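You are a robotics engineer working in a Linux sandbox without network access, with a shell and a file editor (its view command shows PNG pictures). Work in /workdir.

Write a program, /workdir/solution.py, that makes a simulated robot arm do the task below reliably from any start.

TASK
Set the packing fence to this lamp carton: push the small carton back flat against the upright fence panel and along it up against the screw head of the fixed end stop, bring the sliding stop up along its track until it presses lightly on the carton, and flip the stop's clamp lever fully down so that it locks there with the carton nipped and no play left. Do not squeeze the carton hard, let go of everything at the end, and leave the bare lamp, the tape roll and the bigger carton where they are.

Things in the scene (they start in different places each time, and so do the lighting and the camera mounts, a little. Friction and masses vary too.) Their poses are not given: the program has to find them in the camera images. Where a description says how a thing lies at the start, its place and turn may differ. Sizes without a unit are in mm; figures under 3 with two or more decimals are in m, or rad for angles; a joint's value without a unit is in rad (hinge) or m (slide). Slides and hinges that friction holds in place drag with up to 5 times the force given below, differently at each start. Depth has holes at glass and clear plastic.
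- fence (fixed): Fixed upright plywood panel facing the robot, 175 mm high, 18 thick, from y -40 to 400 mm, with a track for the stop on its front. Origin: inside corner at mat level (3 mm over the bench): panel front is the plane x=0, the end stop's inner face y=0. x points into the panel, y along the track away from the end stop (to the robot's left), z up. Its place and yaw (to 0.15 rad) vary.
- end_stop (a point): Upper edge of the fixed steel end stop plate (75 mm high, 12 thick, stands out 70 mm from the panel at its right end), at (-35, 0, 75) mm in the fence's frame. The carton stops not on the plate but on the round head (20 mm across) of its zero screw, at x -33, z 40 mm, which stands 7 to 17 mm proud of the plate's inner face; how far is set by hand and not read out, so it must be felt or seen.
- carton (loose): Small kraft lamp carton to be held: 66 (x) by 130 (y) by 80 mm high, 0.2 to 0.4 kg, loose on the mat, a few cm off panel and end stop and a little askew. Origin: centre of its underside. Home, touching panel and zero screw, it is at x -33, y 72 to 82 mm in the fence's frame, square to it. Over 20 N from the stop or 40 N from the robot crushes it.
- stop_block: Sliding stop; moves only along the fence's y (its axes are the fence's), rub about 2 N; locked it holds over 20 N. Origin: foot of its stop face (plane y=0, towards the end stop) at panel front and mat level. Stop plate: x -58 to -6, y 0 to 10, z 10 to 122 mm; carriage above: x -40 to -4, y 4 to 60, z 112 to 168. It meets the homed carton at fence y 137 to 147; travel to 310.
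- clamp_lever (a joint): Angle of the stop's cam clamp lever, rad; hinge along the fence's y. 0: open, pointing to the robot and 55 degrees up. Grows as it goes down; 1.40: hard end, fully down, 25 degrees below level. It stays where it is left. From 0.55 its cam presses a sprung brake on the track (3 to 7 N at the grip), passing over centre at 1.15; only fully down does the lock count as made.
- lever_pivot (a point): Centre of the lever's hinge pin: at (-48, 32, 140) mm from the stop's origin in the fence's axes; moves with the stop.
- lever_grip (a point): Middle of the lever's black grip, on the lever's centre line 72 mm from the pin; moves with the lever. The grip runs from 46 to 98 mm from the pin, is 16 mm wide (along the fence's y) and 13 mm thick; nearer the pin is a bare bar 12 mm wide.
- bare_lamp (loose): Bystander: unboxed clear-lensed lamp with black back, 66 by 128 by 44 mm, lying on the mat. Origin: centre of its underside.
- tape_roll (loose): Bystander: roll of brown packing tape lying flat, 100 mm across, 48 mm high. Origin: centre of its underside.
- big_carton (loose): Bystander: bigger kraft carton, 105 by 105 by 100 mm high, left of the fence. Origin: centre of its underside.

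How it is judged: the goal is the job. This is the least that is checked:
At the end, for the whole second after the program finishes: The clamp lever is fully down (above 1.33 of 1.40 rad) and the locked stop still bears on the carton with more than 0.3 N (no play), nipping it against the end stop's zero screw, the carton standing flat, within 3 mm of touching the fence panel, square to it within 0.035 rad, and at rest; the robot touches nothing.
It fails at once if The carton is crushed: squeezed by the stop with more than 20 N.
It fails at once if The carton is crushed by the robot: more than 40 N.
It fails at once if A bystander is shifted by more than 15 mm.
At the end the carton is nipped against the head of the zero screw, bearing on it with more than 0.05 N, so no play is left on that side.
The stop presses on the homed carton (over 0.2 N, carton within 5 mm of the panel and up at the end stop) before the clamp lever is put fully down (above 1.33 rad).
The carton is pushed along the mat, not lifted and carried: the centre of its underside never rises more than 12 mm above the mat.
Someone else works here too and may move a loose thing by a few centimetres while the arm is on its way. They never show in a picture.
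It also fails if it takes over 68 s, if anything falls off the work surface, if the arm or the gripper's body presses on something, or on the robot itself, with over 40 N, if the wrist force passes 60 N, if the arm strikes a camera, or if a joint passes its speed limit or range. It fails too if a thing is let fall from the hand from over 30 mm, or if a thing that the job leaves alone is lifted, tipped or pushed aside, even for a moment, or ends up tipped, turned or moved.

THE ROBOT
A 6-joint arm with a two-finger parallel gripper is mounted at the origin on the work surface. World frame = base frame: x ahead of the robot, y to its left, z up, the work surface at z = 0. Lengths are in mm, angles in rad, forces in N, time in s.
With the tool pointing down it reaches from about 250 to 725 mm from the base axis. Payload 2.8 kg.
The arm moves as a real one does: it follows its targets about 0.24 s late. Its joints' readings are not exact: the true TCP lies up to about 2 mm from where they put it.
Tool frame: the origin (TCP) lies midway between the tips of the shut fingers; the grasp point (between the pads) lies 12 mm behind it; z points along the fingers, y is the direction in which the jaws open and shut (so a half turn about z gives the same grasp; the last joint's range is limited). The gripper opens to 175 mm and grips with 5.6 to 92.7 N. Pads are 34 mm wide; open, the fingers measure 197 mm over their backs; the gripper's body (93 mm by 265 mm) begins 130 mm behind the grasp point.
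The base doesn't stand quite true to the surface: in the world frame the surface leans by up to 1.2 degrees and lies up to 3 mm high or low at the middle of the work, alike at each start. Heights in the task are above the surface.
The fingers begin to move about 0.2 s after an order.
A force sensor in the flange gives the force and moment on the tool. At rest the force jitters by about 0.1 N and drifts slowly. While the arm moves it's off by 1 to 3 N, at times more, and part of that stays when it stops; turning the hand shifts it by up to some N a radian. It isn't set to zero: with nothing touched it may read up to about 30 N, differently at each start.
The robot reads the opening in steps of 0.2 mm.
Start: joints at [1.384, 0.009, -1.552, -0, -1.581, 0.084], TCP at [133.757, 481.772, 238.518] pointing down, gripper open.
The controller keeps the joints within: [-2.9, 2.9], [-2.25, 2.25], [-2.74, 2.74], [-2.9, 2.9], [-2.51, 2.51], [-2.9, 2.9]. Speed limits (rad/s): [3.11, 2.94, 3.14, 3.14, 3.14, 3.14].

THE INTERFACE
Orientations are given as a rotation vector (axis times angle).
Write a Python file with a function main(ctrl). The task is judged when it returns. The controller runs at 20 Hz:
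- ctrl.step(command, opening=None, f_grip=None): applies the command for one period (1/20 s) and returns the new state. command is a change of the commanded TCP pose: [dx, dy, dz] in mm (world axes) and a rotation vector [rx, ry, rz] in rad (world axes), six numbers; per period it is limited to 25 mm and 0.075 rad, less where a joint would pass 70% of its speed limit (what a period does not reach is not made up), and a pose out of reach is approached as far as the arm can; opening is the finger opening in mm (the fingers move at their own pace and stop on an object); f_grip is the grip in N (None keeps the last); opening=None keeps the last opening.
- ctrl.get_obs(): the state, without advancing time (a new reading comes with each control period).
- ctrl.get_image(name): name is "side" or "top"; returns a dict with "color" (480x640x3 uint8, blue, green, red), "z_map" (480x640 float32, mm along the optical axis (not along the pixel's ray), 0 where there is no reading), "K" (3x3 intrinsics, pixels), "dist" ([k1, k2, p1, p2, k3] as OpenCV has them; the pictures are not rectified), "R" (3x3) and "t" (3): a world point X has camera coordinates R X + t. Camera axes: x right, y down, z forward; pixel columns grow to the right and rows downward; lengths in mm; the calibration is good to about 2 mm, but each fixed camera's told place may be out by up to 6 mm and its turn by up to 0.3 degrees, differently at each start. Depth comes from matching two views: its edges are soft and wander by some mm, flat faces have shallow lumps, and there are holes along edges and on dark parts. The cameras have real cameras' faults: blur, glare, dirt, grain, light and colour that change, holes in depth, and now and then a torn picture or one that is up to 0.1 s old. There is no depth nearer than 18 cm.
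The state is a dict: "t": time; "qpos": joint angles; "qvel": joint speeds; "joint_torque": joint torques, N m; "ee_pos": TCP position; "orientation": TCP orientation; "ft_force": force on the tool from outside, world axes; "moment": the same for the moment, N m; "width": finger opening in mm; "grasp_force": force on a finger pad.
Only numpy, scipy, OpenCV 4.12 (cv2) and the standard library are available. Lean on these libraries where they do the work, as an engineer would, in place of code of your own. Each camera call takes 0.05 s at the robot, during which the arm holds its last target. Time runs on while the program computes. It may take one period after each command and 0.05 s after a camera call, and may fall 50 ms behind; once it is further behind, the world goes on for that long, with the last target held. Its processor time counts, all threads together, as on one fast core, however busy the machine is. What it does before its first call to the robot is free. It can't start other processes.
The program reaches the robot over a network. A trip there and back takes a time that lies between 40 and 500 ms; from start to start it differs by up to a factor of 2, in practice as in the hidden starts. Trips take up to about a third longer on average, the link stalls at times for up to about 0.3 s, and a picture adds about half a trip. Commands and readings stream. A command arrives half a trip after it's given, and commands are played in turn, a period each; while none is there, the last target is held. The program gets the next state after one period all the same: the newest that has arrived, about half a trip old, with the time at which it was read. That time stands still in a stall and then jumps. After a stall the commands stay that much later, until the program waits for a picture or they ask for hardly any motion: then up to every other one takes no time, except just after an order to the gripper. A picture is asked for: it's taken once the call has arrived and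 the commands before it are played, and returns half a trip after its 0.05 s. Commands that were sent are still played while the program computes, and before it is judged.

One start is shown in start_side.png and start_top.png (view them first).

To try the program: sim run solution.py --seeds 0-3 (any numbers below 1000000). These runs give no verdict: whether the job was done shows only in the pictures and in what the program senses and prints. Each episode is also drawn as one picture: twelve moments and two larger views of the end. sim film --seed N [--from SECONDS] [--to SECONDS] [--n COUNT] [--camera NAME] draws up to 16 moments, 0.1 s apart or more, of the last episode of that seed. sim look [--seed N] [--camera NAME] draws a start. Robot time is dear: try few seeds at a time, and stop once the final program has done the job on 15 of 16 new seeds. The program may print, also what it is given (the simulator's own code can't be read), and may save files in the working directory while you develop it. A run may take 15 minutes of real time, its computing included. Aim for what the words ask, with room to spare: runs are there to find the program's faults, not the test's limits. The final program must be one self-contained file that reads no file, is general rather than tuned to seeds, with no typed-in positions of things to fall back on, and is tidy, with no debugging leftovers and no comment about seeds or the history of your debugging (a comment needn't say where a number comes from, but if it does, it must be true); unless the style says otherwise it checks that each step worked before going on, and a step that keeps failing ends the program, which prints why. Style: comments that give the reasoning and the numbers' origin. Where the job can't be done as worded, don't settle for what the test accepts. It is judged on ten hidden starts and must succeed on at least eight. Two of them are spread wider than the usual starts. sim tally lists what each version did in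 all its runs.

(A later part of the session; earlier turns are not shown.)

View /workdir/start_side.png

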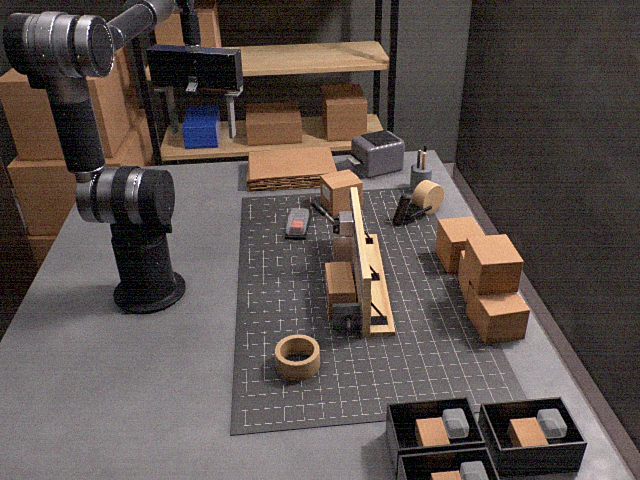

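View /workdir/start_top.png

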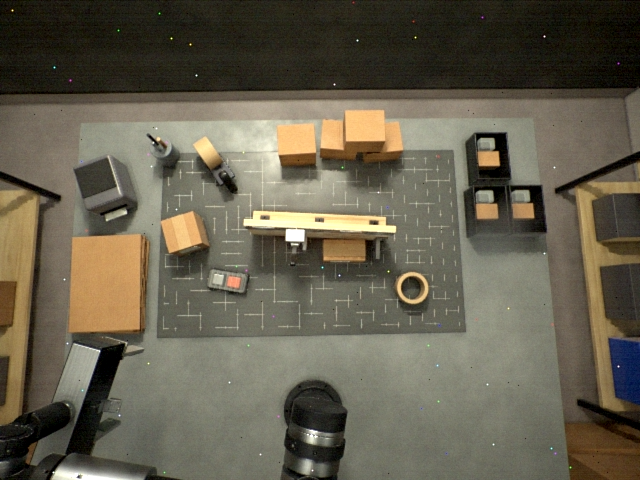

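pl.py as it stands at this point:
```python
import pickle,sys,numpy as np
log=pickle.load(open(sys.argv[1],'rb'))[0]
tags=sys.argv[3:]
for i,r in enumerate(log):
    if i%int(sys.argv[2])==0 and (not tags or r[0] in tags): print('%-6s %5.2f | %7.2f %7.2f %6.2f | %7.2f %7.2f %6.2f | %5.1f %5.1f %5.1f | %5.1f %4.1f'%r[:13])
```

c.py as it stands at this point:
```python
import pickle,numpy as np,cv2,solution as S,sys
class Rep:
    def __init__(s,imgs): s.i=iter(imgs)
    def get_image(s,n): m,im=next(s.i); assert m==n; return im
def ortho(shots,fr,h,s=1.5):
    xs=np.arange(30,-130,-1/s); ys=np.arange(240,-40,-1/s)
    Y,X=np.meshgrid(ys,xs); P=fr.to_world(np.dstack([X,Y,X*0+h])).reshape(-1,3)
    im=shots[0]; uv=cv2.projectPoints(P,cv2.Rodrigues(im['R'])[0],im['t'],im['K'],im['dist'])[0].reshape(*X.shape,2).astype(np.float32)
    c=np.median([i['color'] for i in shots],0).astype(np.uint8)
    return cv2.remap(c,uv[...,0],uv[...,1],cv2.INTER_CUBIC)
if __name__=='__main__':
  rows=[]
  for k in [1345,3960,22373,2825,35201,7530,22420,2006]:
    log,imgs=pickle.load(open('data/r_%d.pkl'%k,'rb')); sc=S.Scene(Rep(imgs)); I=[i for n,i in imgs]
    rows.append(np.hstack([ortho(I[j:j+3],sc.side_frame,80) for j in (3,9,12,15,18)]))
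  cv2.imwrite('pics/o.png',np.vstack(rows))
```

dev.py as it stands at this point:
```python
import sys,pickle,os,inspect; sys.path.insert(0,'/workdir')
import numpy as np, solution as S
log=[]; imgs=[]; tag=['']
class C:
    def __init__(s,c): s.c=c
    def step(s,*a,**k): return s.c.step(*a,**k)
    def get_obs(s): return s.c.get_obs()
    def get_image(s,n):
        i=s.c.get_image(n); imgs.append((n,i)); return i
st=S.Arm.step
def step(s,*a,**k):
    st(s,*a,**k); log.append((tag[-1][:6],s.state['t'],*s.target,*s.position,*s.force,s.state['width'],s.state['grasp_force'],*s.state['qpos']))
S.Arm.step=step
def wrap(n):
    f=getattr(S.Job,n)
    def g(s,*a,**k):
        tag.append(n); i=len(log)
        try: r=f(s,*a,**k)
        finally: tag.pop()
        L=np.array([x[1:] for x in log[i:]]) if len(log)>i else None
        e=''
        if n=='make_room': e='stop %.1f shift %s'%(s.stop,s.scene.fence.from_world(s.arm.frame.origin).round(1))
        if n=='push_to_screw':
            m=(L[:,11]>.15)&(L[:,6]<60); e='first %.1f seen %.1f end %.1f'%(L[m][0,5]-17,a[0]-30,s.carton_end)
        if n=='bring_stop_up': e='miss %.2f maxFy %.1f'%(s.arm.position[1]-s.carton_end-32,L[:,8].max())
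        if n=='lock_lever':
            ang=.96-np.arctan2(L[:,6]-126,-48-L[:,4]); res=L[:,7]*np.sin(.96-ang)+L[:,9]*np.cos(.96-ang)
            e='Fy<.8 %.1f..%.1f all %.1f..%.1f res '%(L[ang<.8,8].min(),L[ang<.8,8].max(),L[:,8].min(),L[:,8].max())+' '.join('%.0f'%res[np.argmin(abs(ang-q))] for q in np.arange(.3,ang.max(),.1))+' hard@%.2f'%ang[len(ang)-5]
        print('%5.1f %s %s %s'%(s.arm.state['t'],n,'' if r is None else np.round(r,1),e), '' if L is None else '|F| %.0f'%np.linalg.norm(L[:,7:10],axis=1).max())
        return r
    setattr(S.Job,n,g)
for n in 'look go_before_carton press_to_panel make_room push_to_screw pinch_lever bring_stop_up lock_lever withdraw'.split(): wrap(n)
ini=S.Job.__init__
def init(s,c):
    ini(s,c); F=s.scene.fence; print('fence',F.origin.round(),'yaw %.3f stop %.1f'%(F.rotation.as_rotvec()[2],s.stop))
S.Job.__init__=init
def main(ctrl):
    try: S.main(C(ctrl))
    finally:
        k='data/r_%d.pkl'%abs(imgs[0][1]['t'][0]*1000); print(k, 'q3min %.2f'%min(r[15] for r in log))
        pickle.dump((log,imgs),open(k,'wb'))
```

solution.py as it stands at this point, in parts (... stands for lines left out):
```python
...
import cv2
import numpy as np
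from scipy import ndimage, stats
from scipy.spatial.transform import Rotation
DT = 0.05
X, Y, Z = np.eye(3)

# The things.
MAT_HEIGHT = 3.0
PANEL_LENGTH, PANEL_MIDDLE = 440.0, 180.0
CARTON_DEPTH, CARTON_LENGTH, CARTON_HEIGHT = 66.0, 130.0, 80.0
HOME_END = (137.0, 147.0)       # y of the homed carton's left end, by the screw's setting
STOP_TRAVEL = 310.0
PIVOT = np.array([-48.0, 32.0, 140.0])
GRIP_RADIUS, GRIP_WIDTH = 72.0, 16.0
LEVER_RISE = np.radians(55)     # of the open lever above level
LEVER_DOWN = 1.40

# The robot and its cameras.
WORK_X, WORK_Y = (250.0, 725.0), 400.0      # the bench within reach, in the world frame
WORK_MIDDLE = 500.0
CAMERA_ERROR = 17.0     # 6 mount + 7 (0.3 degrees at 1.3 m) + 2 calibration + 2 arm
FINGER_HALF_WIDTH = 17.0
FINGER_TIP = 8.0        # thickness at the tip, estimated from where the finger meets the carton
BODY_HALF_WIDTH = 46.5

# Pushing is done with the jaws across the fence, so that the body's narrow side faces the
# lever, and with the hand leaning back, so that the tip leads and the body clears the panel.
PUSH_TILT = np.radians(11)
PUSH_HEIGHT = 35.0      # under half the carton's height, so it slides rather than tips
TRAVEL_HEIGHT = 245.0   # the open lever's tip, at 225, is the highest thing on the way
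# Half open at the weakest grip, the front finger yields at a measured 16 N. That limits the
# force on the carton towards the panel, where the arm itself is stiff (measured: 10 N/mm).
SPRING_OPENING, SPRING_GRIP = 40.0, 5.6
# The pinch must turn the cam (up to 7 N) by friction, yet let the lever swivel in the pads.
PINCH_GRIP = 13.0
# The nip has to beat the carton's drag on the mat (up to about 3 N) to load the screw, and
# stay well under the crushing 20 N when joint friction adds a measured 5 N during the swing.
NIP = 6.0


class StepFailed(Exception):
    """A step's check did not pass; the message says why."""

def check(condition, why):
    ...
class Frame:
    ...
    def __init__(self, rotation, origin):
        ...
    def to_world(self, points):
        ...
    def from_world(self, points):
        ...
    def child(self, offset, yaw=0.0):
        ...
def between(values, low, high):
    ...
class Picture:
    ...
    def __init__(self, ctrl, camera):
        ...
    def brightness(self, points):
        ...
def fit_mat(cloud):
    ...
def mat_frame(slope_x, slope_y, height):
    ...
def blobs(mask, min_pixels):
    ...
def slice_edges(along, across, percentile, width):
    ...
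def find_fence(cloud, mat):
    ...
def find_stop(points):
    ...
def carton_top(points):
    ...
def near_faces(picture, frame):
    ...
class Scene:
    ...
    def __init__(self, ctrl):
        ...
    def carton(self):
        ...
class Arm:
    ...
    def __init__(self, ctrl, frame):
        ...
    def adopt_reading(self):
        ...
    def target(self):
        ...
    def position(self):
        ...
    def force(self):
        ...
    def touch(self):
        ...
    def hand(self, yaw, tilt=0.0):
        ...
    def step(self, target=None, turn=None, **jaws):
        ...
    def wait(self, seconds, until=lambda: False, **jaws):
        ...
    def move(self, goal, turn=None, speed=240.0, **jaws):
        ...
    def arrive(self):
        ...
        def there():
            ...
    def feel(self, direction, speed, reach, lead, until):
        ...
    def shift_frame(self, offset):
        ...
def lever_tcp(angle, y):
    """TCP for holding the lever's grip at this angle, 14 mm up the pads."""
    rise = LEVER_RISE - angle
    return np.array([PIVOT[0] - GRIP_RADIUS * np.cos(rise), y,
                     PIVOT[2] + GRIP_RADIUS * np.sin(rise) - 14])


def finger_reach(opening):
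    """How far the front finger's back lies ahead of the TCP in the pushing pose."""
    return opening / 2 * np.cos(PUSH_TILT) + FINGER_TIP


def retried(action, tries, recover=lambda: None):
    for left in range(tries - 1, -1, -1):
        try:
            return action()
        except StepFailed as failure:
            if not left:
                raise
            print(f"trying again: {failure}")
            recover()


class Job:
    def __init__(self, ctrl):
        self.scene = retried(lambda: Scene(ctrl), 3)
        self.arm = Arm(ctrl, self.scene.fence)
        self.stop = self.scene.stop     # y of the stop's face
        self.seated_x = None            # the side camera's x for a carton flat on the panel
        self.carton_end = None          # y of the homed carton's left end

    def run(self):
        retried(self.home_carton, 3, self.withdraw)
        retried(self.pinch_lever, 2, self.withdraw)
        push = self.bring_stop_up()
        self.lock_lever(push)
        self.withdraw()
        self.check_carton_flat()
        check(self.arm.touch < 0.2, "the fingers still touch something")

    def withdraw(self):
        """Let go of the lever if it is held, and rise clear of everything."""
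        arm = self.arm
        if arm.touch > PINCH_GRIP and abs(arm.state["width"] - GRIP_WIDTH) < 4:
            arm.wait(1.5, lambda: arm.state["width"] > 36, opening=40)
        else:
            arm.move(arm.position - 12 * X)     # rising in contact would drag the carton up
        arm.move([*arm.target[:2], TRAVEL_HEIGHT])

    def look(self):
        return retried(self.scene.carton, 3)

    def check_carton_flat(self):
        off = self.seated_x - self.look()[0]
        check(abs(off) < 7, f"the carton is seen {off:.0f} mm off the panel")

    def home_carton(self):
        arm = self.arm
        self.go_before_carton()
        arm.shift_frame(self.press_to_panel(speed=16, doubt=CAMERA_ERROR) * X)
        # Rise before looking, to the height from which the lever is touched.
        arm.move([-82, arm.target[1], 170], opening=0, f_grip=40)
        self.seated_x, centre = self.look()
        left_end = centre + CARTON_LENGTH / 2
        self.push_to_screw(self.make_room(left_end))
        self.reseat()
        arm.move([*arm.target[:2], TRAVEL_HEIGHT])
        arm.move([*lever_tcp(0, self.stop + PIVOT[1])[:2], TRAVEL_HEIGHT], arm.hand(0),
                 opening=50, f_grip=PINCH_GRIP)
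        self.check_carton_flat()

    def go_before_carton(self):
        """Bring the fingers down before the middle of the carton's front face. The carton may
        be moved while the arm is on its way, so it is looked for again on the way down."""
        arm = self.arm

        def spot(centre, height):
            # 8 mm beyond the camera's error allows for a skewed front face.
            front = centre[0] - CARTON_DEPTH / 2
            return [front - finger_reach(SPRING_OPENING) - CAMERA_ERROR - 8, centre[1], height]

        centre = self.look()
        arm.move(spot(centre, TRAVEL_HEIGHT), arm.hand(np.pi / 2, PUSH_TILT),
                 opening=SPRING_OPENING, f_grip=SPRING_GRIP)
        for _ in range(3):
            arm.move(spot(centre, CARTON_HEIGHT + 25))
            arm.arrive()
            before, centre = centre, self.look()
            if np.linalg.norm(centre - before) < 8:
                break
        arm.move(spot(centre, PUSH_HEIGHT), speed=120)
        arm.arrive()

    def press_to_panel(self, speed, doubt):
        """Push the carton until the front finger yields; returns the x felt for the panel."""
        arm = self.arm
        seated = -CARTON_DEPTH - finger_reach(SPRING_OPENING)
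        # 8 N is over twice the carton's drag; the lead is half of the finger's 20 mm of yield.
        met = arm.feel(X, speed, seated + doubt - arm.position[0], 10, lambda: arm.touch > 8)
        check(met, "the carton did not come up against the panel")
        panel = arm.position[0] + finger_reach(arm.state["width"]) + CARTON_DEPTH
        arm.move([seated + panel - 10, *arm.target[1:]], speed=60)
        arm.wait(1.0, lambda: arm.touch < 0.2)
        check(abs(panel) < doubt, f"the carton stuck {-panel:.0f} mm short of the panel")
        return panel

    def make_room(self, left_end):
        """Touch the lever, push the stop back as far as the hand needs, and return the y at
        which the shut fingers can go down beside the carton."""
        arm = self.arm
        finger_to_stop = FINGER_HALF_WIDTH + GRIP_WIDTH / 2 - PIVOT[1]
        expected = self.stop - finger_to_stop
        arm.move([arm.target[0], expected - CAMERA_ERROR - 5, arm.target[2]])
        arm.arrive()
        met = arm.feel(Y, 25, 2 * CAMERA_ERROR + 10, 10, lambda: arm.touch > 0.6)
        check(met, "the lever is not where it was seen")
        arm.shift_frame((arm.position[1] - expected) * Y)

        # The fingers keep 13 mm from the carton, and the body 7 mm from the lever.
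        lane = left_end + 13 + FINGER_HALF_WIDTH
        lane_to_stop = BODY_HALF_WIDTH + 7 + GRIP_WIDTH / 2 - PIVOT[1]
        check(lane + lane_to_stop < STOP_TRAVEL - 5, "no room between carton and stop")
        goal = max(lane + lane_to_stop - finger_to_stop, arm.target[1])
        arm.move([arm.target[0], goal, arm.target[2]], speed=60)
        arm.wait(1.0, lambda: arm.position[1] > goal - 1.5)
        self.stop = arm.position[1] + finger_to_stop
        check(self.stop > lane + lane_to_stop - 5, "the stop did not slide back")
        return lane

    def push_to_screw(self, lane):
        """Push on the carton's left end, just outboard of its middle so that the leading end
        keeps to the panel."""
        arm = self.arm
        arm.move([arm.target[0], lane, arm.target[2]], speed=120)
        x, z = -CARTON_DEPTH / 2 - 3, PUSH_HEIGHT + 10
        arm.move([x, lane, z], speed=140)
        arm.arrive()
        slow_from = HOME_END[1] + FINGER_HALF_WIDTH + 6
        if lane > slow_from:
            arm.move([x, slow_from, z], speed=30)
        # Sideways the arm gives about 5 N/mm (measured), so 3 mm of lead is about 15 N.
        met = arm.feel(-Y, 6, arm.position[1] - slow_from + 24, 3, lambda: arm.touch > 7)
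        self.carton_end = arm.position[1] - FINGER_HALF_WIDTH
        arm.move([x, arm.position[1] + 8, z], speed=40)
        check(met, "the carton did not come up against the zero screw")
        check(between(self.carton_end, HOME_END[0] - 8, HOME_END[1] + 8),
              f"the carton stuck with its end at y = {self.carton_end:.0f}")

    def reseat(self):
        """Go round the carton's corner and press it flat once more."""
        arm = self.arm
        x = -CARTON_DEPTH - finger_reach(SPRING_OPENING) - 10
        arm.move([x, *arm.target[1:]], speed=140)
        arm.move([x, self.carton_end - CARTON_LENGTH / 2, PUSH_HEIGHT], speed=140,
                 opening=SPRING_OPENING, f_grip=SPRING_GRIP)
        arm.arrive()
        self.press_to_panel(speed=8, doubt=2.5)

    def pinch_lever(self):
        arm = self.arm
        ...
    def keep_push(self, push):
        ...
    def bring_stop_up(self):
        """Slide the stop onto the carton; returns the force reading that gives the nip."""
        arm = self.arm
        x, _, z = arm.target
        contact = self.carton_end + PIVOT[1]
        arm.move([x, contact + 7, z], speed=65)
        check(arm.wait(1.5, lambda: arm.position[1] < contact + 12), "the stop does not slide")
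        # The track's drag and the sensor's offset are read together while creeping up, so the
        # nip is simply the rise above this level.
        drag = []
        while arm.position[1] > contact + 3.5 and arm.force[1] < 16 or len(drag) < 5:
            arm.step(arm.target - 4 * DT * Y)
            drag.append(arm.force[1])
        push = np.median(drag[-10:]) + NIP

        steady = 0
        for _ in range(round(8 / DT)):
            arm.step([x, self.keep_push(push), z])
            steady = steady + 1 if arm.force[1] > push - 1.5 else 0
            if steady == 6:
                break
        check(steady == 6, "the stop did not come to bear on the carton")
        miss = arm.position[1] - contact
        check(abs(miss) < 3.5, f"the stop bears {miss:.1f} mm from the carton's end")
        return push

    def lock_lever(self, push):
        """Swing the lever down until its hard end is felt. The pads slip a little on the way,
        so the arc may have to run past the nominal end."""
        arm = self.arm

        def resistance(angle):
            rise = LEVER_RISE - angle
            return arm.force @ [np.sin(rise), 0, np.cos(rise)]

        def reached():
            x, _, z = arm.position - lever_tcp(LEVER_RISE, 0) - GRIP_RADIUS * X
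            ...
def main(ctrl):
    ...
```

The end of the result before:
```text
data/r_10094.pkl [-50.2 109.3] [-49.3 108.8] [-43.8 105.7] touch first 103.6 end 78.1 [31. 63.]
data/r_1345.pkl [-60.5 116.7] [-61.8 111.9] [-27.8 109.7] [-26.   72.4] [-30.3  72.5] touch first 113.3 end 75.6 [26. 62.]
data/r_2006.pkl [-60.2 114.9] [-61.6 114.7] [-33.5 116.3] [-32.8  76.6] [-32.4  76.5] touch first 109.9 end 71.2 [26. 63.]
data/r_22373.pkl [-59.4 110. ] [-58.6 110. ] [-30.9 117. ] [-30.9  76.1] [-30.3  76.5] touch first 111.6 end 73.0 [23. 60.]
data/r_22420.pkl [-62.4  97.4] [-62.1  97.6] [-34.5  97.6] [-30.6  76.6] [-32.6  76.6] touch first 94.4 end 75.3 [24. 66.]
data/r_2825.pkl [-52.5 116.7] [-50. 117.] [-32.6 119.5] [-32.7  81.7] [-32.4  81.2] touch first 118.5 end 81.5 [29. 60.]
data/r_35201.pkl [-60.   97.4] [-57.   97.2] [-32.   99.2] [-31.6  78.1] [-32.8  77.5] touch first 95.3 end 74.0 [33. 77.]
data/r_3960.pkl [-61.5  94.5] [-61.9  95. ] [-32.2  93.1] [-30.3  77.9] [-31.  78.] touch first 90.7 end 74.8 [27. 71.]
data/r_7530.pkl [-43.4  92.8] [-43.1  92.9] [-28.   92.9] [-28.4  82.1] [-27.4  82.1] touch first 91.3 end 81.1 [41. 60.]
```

```bash
cd /workdir; cat > f.py <<'E'
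import pickle,numpy as np,cv2,glob,sys
rows=[]
for f in (sys.argv[1:] or sorted(glob.glob('data/r_*.pkl'))):
    log,imgs=pickle.load(open(f,'rb')); I=[i['color'] for n,i in imgs]
    g=lambda j: cv2.cvtColor(np.median(I[j:j+3],0).astype(np.uint8),cv2.COLOR_BGR2GRAY)[140:440,190:460].astype(float)
    a,b=g(3),g(len(I)-3); n=lambda a:np.clip(a/a.mean()*110,0,255).astype(np.uint8)
    rows.append(cv2.resize(np.dstack([n(b),n(b),n(a)]),None,fx=1.5,fy=1.5))
while len(rows)%4: rows.append(rows[0]*0)
cv2.imwrite('pics/o.png',np.vstack([np.hstack(rows[i:i+4]) for i in range(0,len(rows),4)]))
E
python3 f.py
```

View /workdir/pics/o.png

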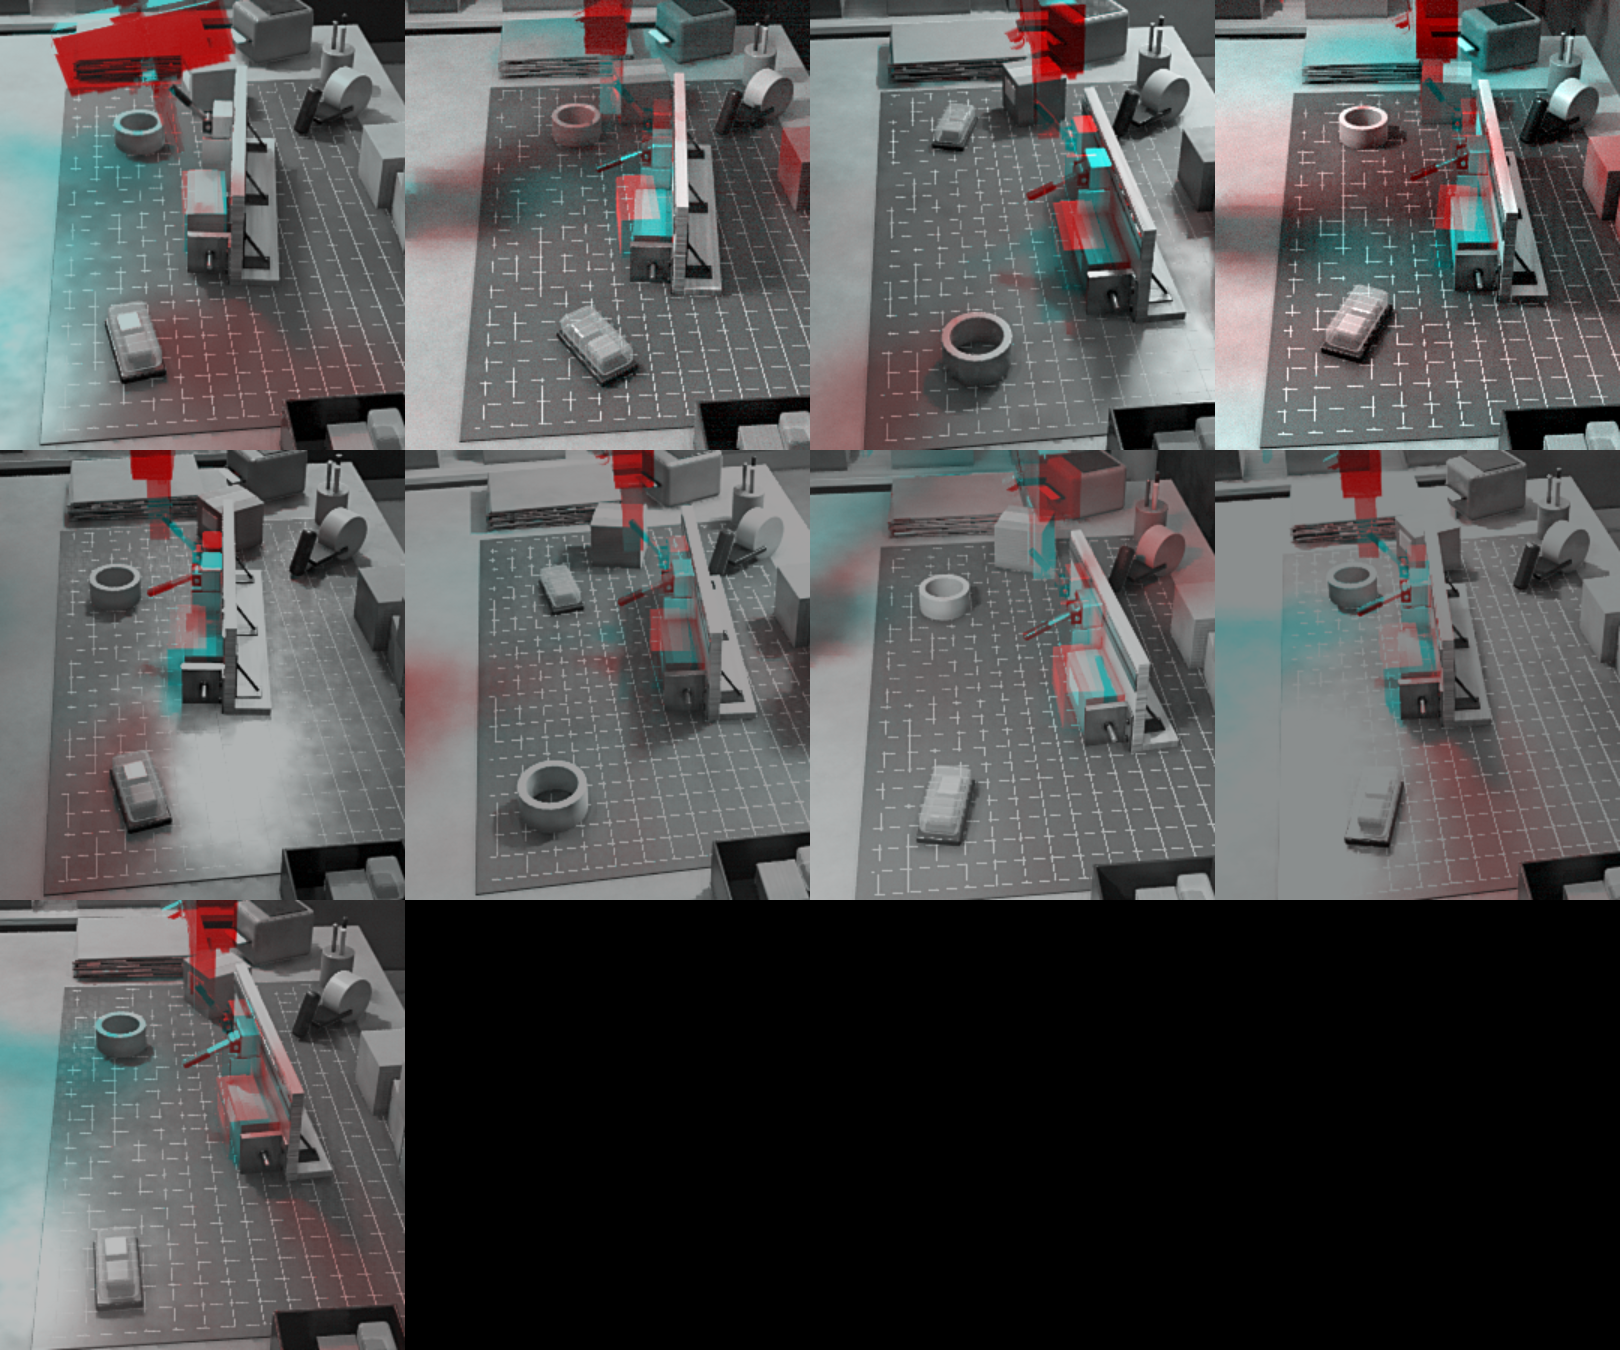

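```bash
cd /workdir; python3 - <<'E'
s=open('solution.py').read()
def rep(a,b):
    global s
    assert s.count(a)==1,a
    s=s.replace(a,b)
a=s.index("class Job:"); b=s.index("    def push_to_screw")
s=s[:a]+'''class Job:
    def __init__(self, ctrl):
        self.scene = retried(lambda: Scene(ctrl), 3)
        self.arm = Arm(ctrl, self.scene.fence)
        self.stop = self.scene.stop     # y of the stop's face
        self.carton_end = None          # y of the homed carton's left end
        self.pinching = False

    def run(self):
        retried(self.home_carton, 3, self.withdraw)
        retried(self.pinch_lever, 2, self.withdraw)
        self.lock_lever(self.bring_stop_up())
        self.withdraw()
        self.look_at_panel()
        check(self.arm.touch < 0.2, "the fingers still touch something")

    def withdraw(self):
        """Let go and rise clear of everything."""
        arm = self.arm
        if self.pinching:
            arm.wait(1.5, lambda: arm.state["width"] > 36, opening=40)
            self.pinching = False
        else:
            arm.move(arm.position - 12 * X)     # rising in contact would drag the carton up
        arm.move([*arm.target[:2], TRAVEL_HEIGHT])

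    def look(self):
        return retried(self.scene.carton, 3)

    def look_at_panel(self):
        """The y of a carton that should be on the panel. The picture's x is good to about 8 mm,
        so this only catches a carton that was moved; that it lies flat is felt."""
        x, y = self.look()
        off = -CARTON_DEPTH / 2 - x
        check(abs(off) < 13, f"the carton is seen {off:.0f} mm off the panel")
        return y

    def home_carton(self):
        arm = self.arm
        check(arm.state["t"] < LAST_START, "no time left to home the carton")
        arm.frame = self.scene.fence    # drops what a failed try may have felt wrongly
        x, y = self.go_before_carton()
        # A carton that lies out beyond the screw's head and overlaps it would catch there.
        overlap = SCREW_MOST + 10 - (y - CARTON_LENGTH / 2)
        sidestep = overlap if overlap > 0 and x + CARTON_DEPTH / 2 < SCREW_FRONT + 10 else 0
        arm.shift_frame(self.press_to_panel(16, CAMERA_ERROR, sidestep) * X)
        self.touch_lever()
        self.push_to_screw(self.make_room(self.look_at_panel() + CARTON_LENGTH / 2))
        self.reseat()
        arm.move([*arm.target[:2], TRAVEL_HEIGHT])
        arm.move([*lever_tcp(0, self.stop + PIVOT[1])[:2], TRAVEL_HEIGHT], arm.hand(0),
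                 opening=50, f_grip=PINCH_GRIP)
        self.look_at_panel()

    def go_before_carton(self):
        """Bring the fingers down before the middle of the carton's front face, and return its
        centre. It may be moved while the arm is on its way, so look again on the way down."""
        arm = self.arm

        def spot(centre, height):
            # 8 mm beyond the camera's error allows for a skewed front face.
            front = centre[0] - CARTON_DEPTH / 2
            return [front - finger_reach(SPRING_OPENING) - CAMERA_ERROR - 8, centre[1], height]

        centre = self.look()
        arm.move(spot(centre, TRAVEL_HEIGHT), arm.hand(np.pi / 2, PUSH_TILT),
                 opening=SPRING_OPENING, f_grip=SPRING_GRIP)
        for _ in range(3):
            arm.move(spot(centre, CARTON_HEIGHT + 25))
            arm.arrive()
            before, centre = centre, self.look()
            if np.linalg.norm(centre - before) < 10:
                break
        else:
            raise StepFailed("the carton does not stay in one place")
        arm.move(spot(centre, PUSH_HEIGHT), speed=120)
        arm.arrive()
        return centre

    def press_to_panel(self, speed, doubt, sidestep=0):
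        """Push the carton until it stands fast; returns the x felt for the panel, which must
        be within doubt. With a sidestep, the finger's friction first drags it that far left."""
        arm = self.arm
        seated = -CARTON_DEPTH - finger_reach(SPRING_OPENING)

        def press():
            # 8 N is over twice the carton's drag; the lead is half the finger's 20 mm of yield.
            met = arm.feel(X, speed, seated + doubt - arm.position[0], 10, lambda: arm.touch > 8)
            check(met, "the carton did not come up against the panel")

        press()
        if sidestep:
            arm.move(arm.target + sidestep * Y, speed=20)
            arm.wait(0.5)
            press()
        panel = arm.position[0] + finger_reach(arm.state["width"]) + CARTON_DEPTH
        arm.move([seated + panel - 10, *arm.target[1:]], speed=60)
        arm.wait(1.0, lambda: arm.touch < 0.2)
        check(abs(panel) < doubt, f"the panel was felt {panel:.0f} mm from where it should be")
        return panel

    def touch_lever(self):
        """Meet the side of the lever's grip with the shut fingers, and correct the frame's y."""
        arm = self.arm
        # With the tips here the leaning fingers cross the middle of the open lever's grip.
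        x, z = -82, 170
        expected = self.stop - FINGER_TO_STOP
        arm.move([x, arm.target[1], z], opening=0, f_grip=40)
        arm.move([x, expected - CAMERA_ERROR - 5, z])
        arm.arrive()
        # The stop gives way at about 2 N, so a third of that counts as contact.
        met = arm.feel(Y, 25, 2 * CAMERA_ERROR + 10, 10, lambda: arm.touch > 0.6)
        check(met, "the lever is not where it was seen")
        arm.shift_frame((arm.position[1] - expected) * Y)
        self.stop = arm.target[1] + FINGER_TO_STOP      # the overshoot takes the stop along

    def make_room(self, left_end):
        """Push the stop back as far as the hand needs, and return the y at which the shut
        fingers can go down: 13 mm from the carton, with the body 7 mm from the lever."""
        arm = self.arm
        lane = left_end + 13 + FINGER_HALF_WIDTH
        needed = lane + BODY_HALF_WIDTH + 7 + GRIP_WIDTH / 2 - PIVOT[1]
        check(needed < STOP_TRAVEL - 5, "no room between carton and stop")
        if needed > self.stop:
            arm.move(arm.target + (needed - self.stop) * Y, speed=60)
        arm.wait(1.0, lambda: arm.position[1] > arm.target[1] - 1.5)
        self.stop = arm.position[1] + FINGER_TO_STOP
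        check(self.stop > needed - 5, "the stop did not slide back")
        return lane

'''+s[b:]
rep("STOP_TRAVEL = 310.0","SCREW_MOST, SCREW_FRONT = 17.0, -43.0       # greatest y and least x of the screw's head\nSTOP_TRAVEL = 310.0")
rep("BODY_HALF_WIDTH = 46.5\n","""BODY_HALF_WIDTH = 46.5
# From the TCP to the stop's face, in y, when the fingers' edge lies on the lever's right side.
FINGER_TO_STOP = FINGER_HALF_WIDTH + GRIP_WIDTH / 2 - PIVOT[1]
""")
rep("DT = 0.05\n","DT = 0.05\nLAST_START = 32.0       # s; a later start on the carton would not end within the 68 s allowed\n")
rep("self.press_to_panel(speed=8, doubt=2.5)","self.press_to_panel(8, 2.5)")
rep("""        arm.arrive()
        arm.wait(1.5, lambda: arm.state["width"] < GRIP""","""        arm.arrive()
        self.pinching = True
        arm.wait(1.5, lambda: arm.state["width"] < GRIP""")
rep("""        check(arm.wait(1.5, lambda: arm.position[1] < contact + 12), "the stop does not slide")
""","""        # Against the worst drag, 10 N, the arm trails its target by about 5 mm.
        check(arm.wait(1.5, lambda: arm.position[1] < contact + 15), "the stop does not slide")
""")
rep("""        while arm.position[1] > contact + 3.5 and arm.force[1] < 16 or len(drag) < 5:
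            arm.step(arm.target - 4 * DT * Y)
""","""        while arm.position[1] > contact + 3.5 or len(drag) < 5:
            check(arm.force[1] < 15 and len(drag) * DT < 5, "the stop jams short of the carton")
            arm.step(arm.target - 4 * DT * Y)
""")
a=s.index("        def resistance(angle)"); b=s.index("def main")
s=s[:a]+'''        def reading():
            """The hand's angle along the arc, and the force against the swing."""
            x, _, z = arm.position - PIVOT + PINCH_DEPTH * Z
            rise = np.arctan2(z, -x)
            return LEVER_RISE - rise, arm.force @ [np.sin(rise), 0, np.cos(rise)]

        angle, cam = 0.0, []
        while angle < LEVER_DOWN + 0.4:
            # Slowly until the brake bites, as a swell in the push still reaches the carton,
            # and slowly again into the hard end.
            angle += (0.5 if between(angle, 0.6, LEVER_DOWN - 0.1) else 0.25) * DT
            arm.step(lever_tcp(angle, self.keep_push(push)))
            reached, resistance = reading()
            if between(reached, 0.8, 1.25):
                cam.append(resistance)
            elif reached > 1.25 and cam:
                # Past centre the cam gets lighter, so a force that stays well above its peak
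                # is the hard end.
                hard = np.percentile(cam, 90) + 5
                if resistance > hard and not arm.wait(0.25, lambda: reading()[1] < hard):
                    return
        raise StepFailed("the lever's hard end was not felt")


'''+s[b:]
rep('''"""TCP for holding the lever's grip at this angle, 14 mm up the pads."""''','''"""TCP for holding the lever's grip at this angle."""''')
rep("np.sin(rise) - 14])","np.sin(rise) - PINCH_DEPTH])")
rep("PINCH_GRIP = 13.0\n","PINCH_GRIP = 13.0\nPINCH_DEPTH = 14.0      # from the fingertips up to the grip's centre line\n")
rep("def retried(action, tries, recover=lambda: None):\n",'def retried(action, tries, recover=lambda: None):\n    """Run a step, recovering between tries; the last failure is passed on."""\n')
open('solution.py','w').write(s)
d=open('dev.py').read().replace("make_room push","touch_lever make_room push").replace("len(ang)-5","len(ang)-6")
open('dev.py','w').write(d)
E
cat > moved.py <<'E'
import sys; sys.path.insert(0,'/workdir')
import dev, numpy as np, solution as S
run=S.Job.run
def r(s):
    a=s.arm; x,y=s.look(); g=np.array([x-16,y+3,60.])
    a.move([*g[:2],245],a.hand(0),opening=165); a.move(g,speed=180); a.arrive(); a.wait(.7,opening=100,f_grip=10)
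    a.move(g+[-26,0,0],speed=60); a.move(g+[-26,-40,0],speed=60); a.wait(.7,opening=150); a.move([*a.target[:2],245])
    run(s)
S.Job.run=r
main=dev.main
E
sim run moved.py --seeds 6
```

```text
seed 6: ran (40.31 s, 0.18 s of it while the program computed)
  peaks (forces smoothed over 0.04 s; joint_speed as a share of its limit): {'wrist_N': 22.19, 'joint_speed': 0.42}
  printed:
    fence [ 584. -195.    6.] yaw -0.024 stop 273.7
      1.4 look [-57.3 109. ]  
     10.1 look [-79.7  70.7]  
     14.2 look [-76.6  70.8]  
     16.4 go_before_carton [-76.6  70.8]  |F| 6
    trying again: the panel was felt -22 mm from where it should be
     23.0 withdraw   |F| 4
     23.0 look [-59.6  70.3]  
     25.5 look [-59.   66.3]  
     27.5 go_before_carton [-59.   66.3]  |F| 3
    trying again: the panel was felt -31 mm from where it should be
     30.8 withdraw   |F| 3
     30.8 look [-60.6  65.7]  
     33.3 look [-56.8  66.2]  
     35.4 go_before_carton [-56.8  66.2]  |F| 3
    giving up: the panel was felt -31 mm from where it should be
     38.9 withdraw   |F| 2
    data/r_22373.pkl q3min -2.26
seed 6 drawn, picture: /workdir/pics/film_18_6.png
1 run
```

```bash
cd /workdir; python3 pl.py data/r_22373.pkl 3 press_ | head -48; python3 - <<'E'
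from c import *
log,imgs=pickle.load(open('data/r_22373.pkl','rb')); sc=S.Scene(Rep(imgs)); I=[i for n,i in imgs]
cv2.imwrite('pics/o.png',np.clip(np.hstack([ortho(I[j:j+3],sc.side_frame,80) for j in (3,9,15,21)])*2.2,0,255))
E
```

View /workdir/pics/o.png

```text
press_ 16.40 | -161.41   70.77  35.00 | -162.06   70.45  35.57 |   0.3   0.0   0.2 |  40.0  0.0
press_ 16.55 | -159.01   70.77  35.00 | -162.14   70.47  35.38 |   0.5   0.1   0.1 |  40.0  0.0
press_ 16.69 | -156.61   70.77  35.00 | -162.48   70.53  34.41 |   1.1  -0.3  -0.4 |  40.0  0.0
press_ 16.84 | -154.21   70.77  35.00 | -161.41   70.64  33.67 |  -0.0  -0.1  -0.6 |  40.0  0.0
press_ 16.99 | -151.81   70.77  35.00 | -157.94   70.80  34.61 |   0.1  -0.0  -0.7 |  40.0  0.0
press_ 17.05 | -149.41   70.77  35.00 | -156.82   70.90  34.78 |   0.2  -0.1  -0.5 |  40.0  0.0
press_ 17.30 | -147.01   70.77  35.00 | -152.58   71.17  35.07 |  -0.5   0.6  -0.7 |  40.0  0.0
press_ 17.44 | -144.61   70.77  35.00 | -151.16   71.23  35.10 |  -0.0   0.6  -0.6 |  40.0  0.0
press_ 17.59 | -142.21   70.77  35.00 | -149.08   71.27  35.24 |  -0.0   0.3  -1.0 |  40.0  0.0
press_ 17.74 | -139.81   70.77  35.00 | -146.83   71.14  35.21 |  -0.3  -0.0  -0.3 |  40.0  0.0
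press_ 17.89 | -137.41   70.77  35.00 | -144.50   70.96  35.21 |   0.7   0.1  -0.5 |  40.0  0.0
press_ 18.04 | -135.01   70.77  35.00 | -142.41   70.88  35.12 |  -0.9  -0.2  -0.4 |  40.0  0.5
press_ 18.19 | -132.61   70.77  35.00 | -139.86   70.85  35.16 |  -0.6   0.3   0.0 |  40.0  0.4
press_ 18.35 | -130.21   70.77  35.00 | -137.27   70.82  35.18 |  -1.0  -0.4  -0.2 |  40.0  0.4
press_ 18.50 | -127.81   70.77  35.00 | -134.84   70.83  35.20 |  -0.9  -0.1  -0.3 |  40.0  0.3
press_ 18.64 | -125.41   70.77  35.00 | -132.74   70.88  35.13 |  -2.7   1.0  -0.5 |  40.0  1.3
press_ 18.79 | -123.81   70.90  35.00 | -131.12   71.22  34.83 | -10.1   4.8   7.4 |  40.0  5.3
press_ 18.94 | -123.81   72.62  35.00 | -129.14   71.50  34.81 | -14.4   6.7  12.2 |  39.0  7.3
press_ 19.10 | -123.81   75.85  35.00 | -126.67   71.58  35.17 | -13.9   5.4  14.5 |  34.1  7.4
press_ 19.25 | -123.81   79.94  35.00 | -125.59   71.67  35.36 | -13.7   2.8  14.5 |  31.9  7.3
press_ 19.40 | -123.81   84.25  35.00 | -125.18   73.64  35.31 | -12.8   4.7   8.4 |  34.3  6.8
press_ 19.53 | -123.81   88.12  35.00 | -123.41   76.46  35.55 |  -2.9   2.3  -1.1 |  39.4  1.9
press_ 19.69 | -123.81   90.92  35.00 | -122.59   79.88  35.13 |   0.2   0.0   0.1 |  40.0  0.0
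press_ 19.85 | -123.81   92.00  35.00 | -122.88   84.36  35.35 |   0.4   0.5  -0.6 |  40.0  0.0
press_ 20.00 | -123.81   92.00  35.00 | -123.14   88.05  35.42 |   0.4   0.8   0.3 |  40.0  0.0
press_ 20.14 | -123.81   92.00  35.00 | -123.28   90.46  35.39 |   0.7   0.8  -0.2 |  40.0  0.0
press_ 20.15 | -123.81   92.00  35.00 | -123.30   90.57  35.38 |   0.6   1.0  -0.1 |  40.0  0.0
press_ 20.45 | -122.21   92.00  35.00 | -123.45   91.79  35.29 |   0.3   0.2  -0.2 |  40.0  0.0
press_ 20.59 | -119.81   92.00  35.00 | -123.46   91.87  35.29 |   0.3   0.1   0.1 |  40.0  0.0
press_ 20.75 | -117.41   92.00  35.00 | -123.43   92.05  35.23 |  -0.4  -0.0  -0.3 |  40.0  0.0
press_ 20.90 | -115.01   92.00  35.00 | -121.49   92.09  35.33 |   0.1   0.0  -0.4 |  40.0  0.0
press_ 21.04 | -112.61   92.00  35.00 | -119.34   92.12  35.12 |  -0.1  -0.6  -0.8 |  40.0  0.0
press_ 21.20 | -110.21   92.00  35.00 | -117.12   92.18  34.87 |  -2.5   1.0   0.4 |  40.0  1.3
press_ 21.35 | -107.81   92.00  35.00 | -115.17   92.50  34.72 |  -7.2   6.3   5.1 |  40.0  4.5
press_ 21.50 | -116.49   92.00  35.00 | -113.27   92.99  34.57 | -14.3  12.2  11.6 |  39.8  8.6
press_ 21.63 | -125.17   92.00  35.00 | -111.51   93.12  34.76 | -12.6  10.8  13.3 |  36.8  8.4
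press_ 21.79 | -125.17   92.00  35.00 | -113.36   93.23  34.75 |  -0.0   2.7  -0.5 |  39.4  1.0
press_ 27.61 | -143.04   66.28  35.00 | -144.45   66.30  35.48 |   0.4   0.4   0.1 |  40.0  0.0
press_ 27.76 | -140.64   66.28  35.00 | -144.55   66.31  35.21 |   0.1  -0.0  -0.1 |  40.0  0.0
press_ 27.91 | -138.24   66.28  35.00 | -145.11   66.42  33.65 |  -0.5  -0.2  -0.5 |  40.0  0.0
press_ 28.04 | -135.84   66.28  35.00 | -142.87   65.99  33.98 |  -0.1  -0.3  -0.5 |  40.0  0.0
press_ 28.19 | -133.44   66.28  35.00 | -139.80   65.41  34.76 |  -0.1  -0.3   0.0 |  40.0  0.0
press_ 28.36 | -131.04   66.28  35.00 | -136.81   65.85  34.98 |   0.2  -0.2  -0.3 |  40.0  0.0
press_ 28.51 | -128.64   66.28  35.00 | -134.14   66.40  35.11 |   0.2   0.2  -0.6 |  40.0  0.0
press_ 28.66 | -126.24   66.28  35.00 | -131.62   66.70  35.15 |  -0.6  -0.1  -1.2 |  40.0  0.0
press_ 28.81 | -123.84   66.28  35.00 | -129.20   66.78  35.17 |  -0.3  -0.3  -0.3 |  40.0  0.0
press_ 28.96 | -121.44   66.28  35.00 | -126.81   66.54  35.21 |  -0.8   0.5  -1.4 |  40.0  0.0
press_ 29.10 | -119.04   66.28  35.00 | -125.14   66.40  34.96 |  -6.0  -0.4   1.8 |  40.0  2.6
[ WARN:0@1.241] global loadsave.cpp:1063 imwrite_ Unsupported depth image for selected encoder is fallbacked to CV_8U.
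```

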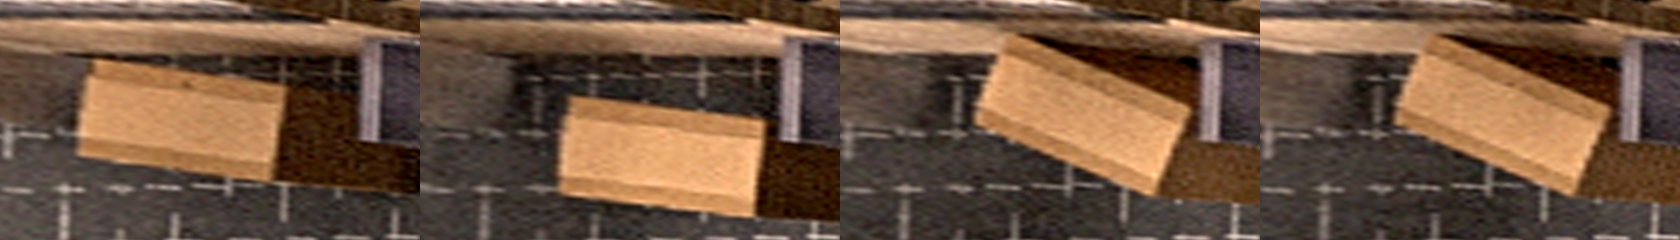

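```bash
cd /workdir; python3 - <<'E'
s=open('solution.py').read()
def rep(a,b):
    global s
    assert s.count(a)==1,a
    s=s.replace(a,b)
a=s.index("        x, y = self.go_before_carton()"); b=s.index("        self.touch_lever()")
s=s[:a]+'''        centre = self.hover_before_carton()
        # A carton that lies well off the panel and overlaps the screw's head would catch on it.
        if centre[0] < -55 and centre[1] - CARTON_LENGTH / 2 < SCREW_MOST + 6:
            self.nudge_past_screw(centre)
            centre = self.hover_before_carton()
        arm.move(before_carton(centre, PUSH_HEIGHT), speed=120)
        arm.arrive()
        arm.shift_frame(self.press_to_panel(16, CAMERA_ERROR) * X)
'''+s[b:]
a=s.index("    def go_before_carton"); b=s.index("        panel = arm.position[0]")
s=s[:a]+'''    def hover_before_carton(self):
        """Hover before the carton's front face and return its centre. It may be moved while
        the arm is on its way, so it has to be seen in the same place on arrival."""
        arm = self.arm
        centre = self.look()
        arm.move(before_carton(centre, arm.target[2]), arm.hand(np.pi / 2, PUSH_TILT),
                 opening=SPRING_OPENING, f_grip=SPRING_GRIP)
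        for _ in range(3):
            arm.move(before_carton(centre, HOVER_HEIGHT))
            arm.arrive()
            earlier, centre = centre, self.look()
            if np.linalg.norm(centre - earlier) < 10:
                return centre
        raise StepFailed("the carton does not stay in one place")

    def nudge_past_screw(self, centre):
        """Push the carton left by the part of its right end that sticks out past the end stop."""
        arm = self.arm
        x = min(centre[0] - CARTON_DEPTH / 2, END_STOP_FRONT - CAMERA_ERROR - FINGER_THICKNESS)
        lane = centre[1] - CARTON_LENGTH / 2 - CAMERA_ERROR - 8 - FINGER_HALF_WIDTH
        arm.move([x, lane, HOVER_HEIGHT], opening=0, f_grip=40)
        arm.move([x, lane, PUSH_HEIGHT + 10], speed=120)
        arm.arrive()
        # The goal allows for the camera's error and for the carton turning as it goes.
        goal = SCREW_MOST + CAMERA_ERROR + 12 - FINGER_HALF_WIDTH
        blocked = arm.feel(Y, 25, goal - 9 - lane, 9, lambda: arm.touch > 8)
        arm.wait(0.4)
        arm.move(arm.position - 10 * Y)
        arm.move([*arm.target[:2], HOVER_HEIGHT])
        check(not blocked, "the carton cannot be pushed clear of the zero screw")

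    def press_to_panel(self, speed, doubt):
        """Push the carton until it stands fast; returns the x felt for the panel, which has to
        be within doubt."""
        arm = self.arm
        seated = -CARTON_DEPTH - finger_reach(SPRING_OPENING)
        # 8 N is over twice the carton's drag; the lead is half of the finger's 20 mm of yield.
        met = arm.feel(X, speed, seated + doubt - arm.position[0], 10, lambda: arm.touch > 8)
        check(met, "the carton did not come up against the panel")
'''+s[b:]
rep("SCREW_MOST, SCREW_FRONT = 17.0, -43.0       # greatest y and least x of the screw's head\n","SCREW_MOST = 17.0               # greatest y of the screw's head\nEND_STOP_FRONT = -70.0\n")
rep("FINGER_HALF_WIDTH = 17.0\n","FINGER_HALF_WIDTH, FINGER_THICKNESS = 17.0, 11.0\n")
rep("TRAVEL_HEIGHT = 245.0","HOVER_HEIGHT = CARTON_HEIGHT + 25\nTRAVEL_HEIGHT = 245.0")
rep("def retried(",'''def before_carton(centre, height):
    """TCP clear of the carton's front face; 8 mm beyond the camera's error allows for skew."""
    front = centre[0] - CARTON_DEPTH / 2
    return [front - finger_reach(SPRING_OPENING) - CAMERA_ERROR - 8, centre[1], height]


def retried(''')
rep("""    def run(self):
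""","""    def run(self):
        self.arm.move([*self.arm.target[:2], max(self.arm.target[2], TRAVEL_HEIGHT)])
""")
open('solution.py','w').write(s)
d=open('dev.py').read().replace("go_before_carton","hover_before_carton nudge_past_screw")
open('dev.py','w').write(d)
E
sim run moved.py --seeds 6
```

```text
seed 6: stopped at 66.63 s: the program stopped with an error, or used up its computing time (66.63 s, 0.24 s of it while the program computed)
  peaks (forces smoothed over 0.04 s; joint_speed as a share of its limit): {'wrist_N': 32.16, 'joint_speed': 0.54}
  printed:
    Traceback (most recent call last):
      File "/workdir/dev.py", line 41, in main
        pickle.dump((log,imgs),open(k,'wb'))
        ~~~~~~~~~~~^^^^^^^^^^^^^^^^^^^^^^^^^
    OSError: [Errno 27] File too large
    fence [ 584. -195.    6.] yaw -0.024 stop 273.7
      1.4 look [-59.4 110. ]  
     10.4 look [-78.4  70. ]  
     14.5 look [-78.4  70.7]  
     14.5 hover_before_carton [-78.4  70.7]  |F| 6
     21.4 nudge_past_screw   |F| 3
     21.4 look [-64.8  97.8]  
     23.2 look [-74.4 102.5]  
     24.7 look [-75.3 102.6]  
     24.7 hover_before_carton [-75.3 102.6]  |F| 3
     32.1 press_to_panel 1.7  |F| 22
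     35.8 touch_lever   |F| 3
     35.8 look [-32.8 112.9]  
     36.4 make_room 207.9 stop 282.6 shift [ 1.7  4.9 -0. ] |F| 3
     43.8 push_to_screw  first 171.5 seen 177.9 end 138.3 |F| 13
     47.9 press_to_panel -0.4  |F| 20
     50.6 look [-31.7  76.8]  
     53.7 pinch_lever   |F| 6
     59.4 bring_stop_up 7.9 miss 0.14 maxFy 7.1 |F| 29
     64.8 lock_lever  Fy<.8 5.4..12.5 all 0.5..12.5 res 7 7 7 6 8 8 9 9 9 8 7 6 5 hard@1.54 |F| 32
     66.0 withdraw   |F| 32
     66.0 look [-32.   76.3]  
    done: the carton is home and nipped, and the stop is locked
    data/r_22373.pkl q3min -2.28
seed 6 drawn, picture: /workdir/pics/film_19_6.png
1 run
```

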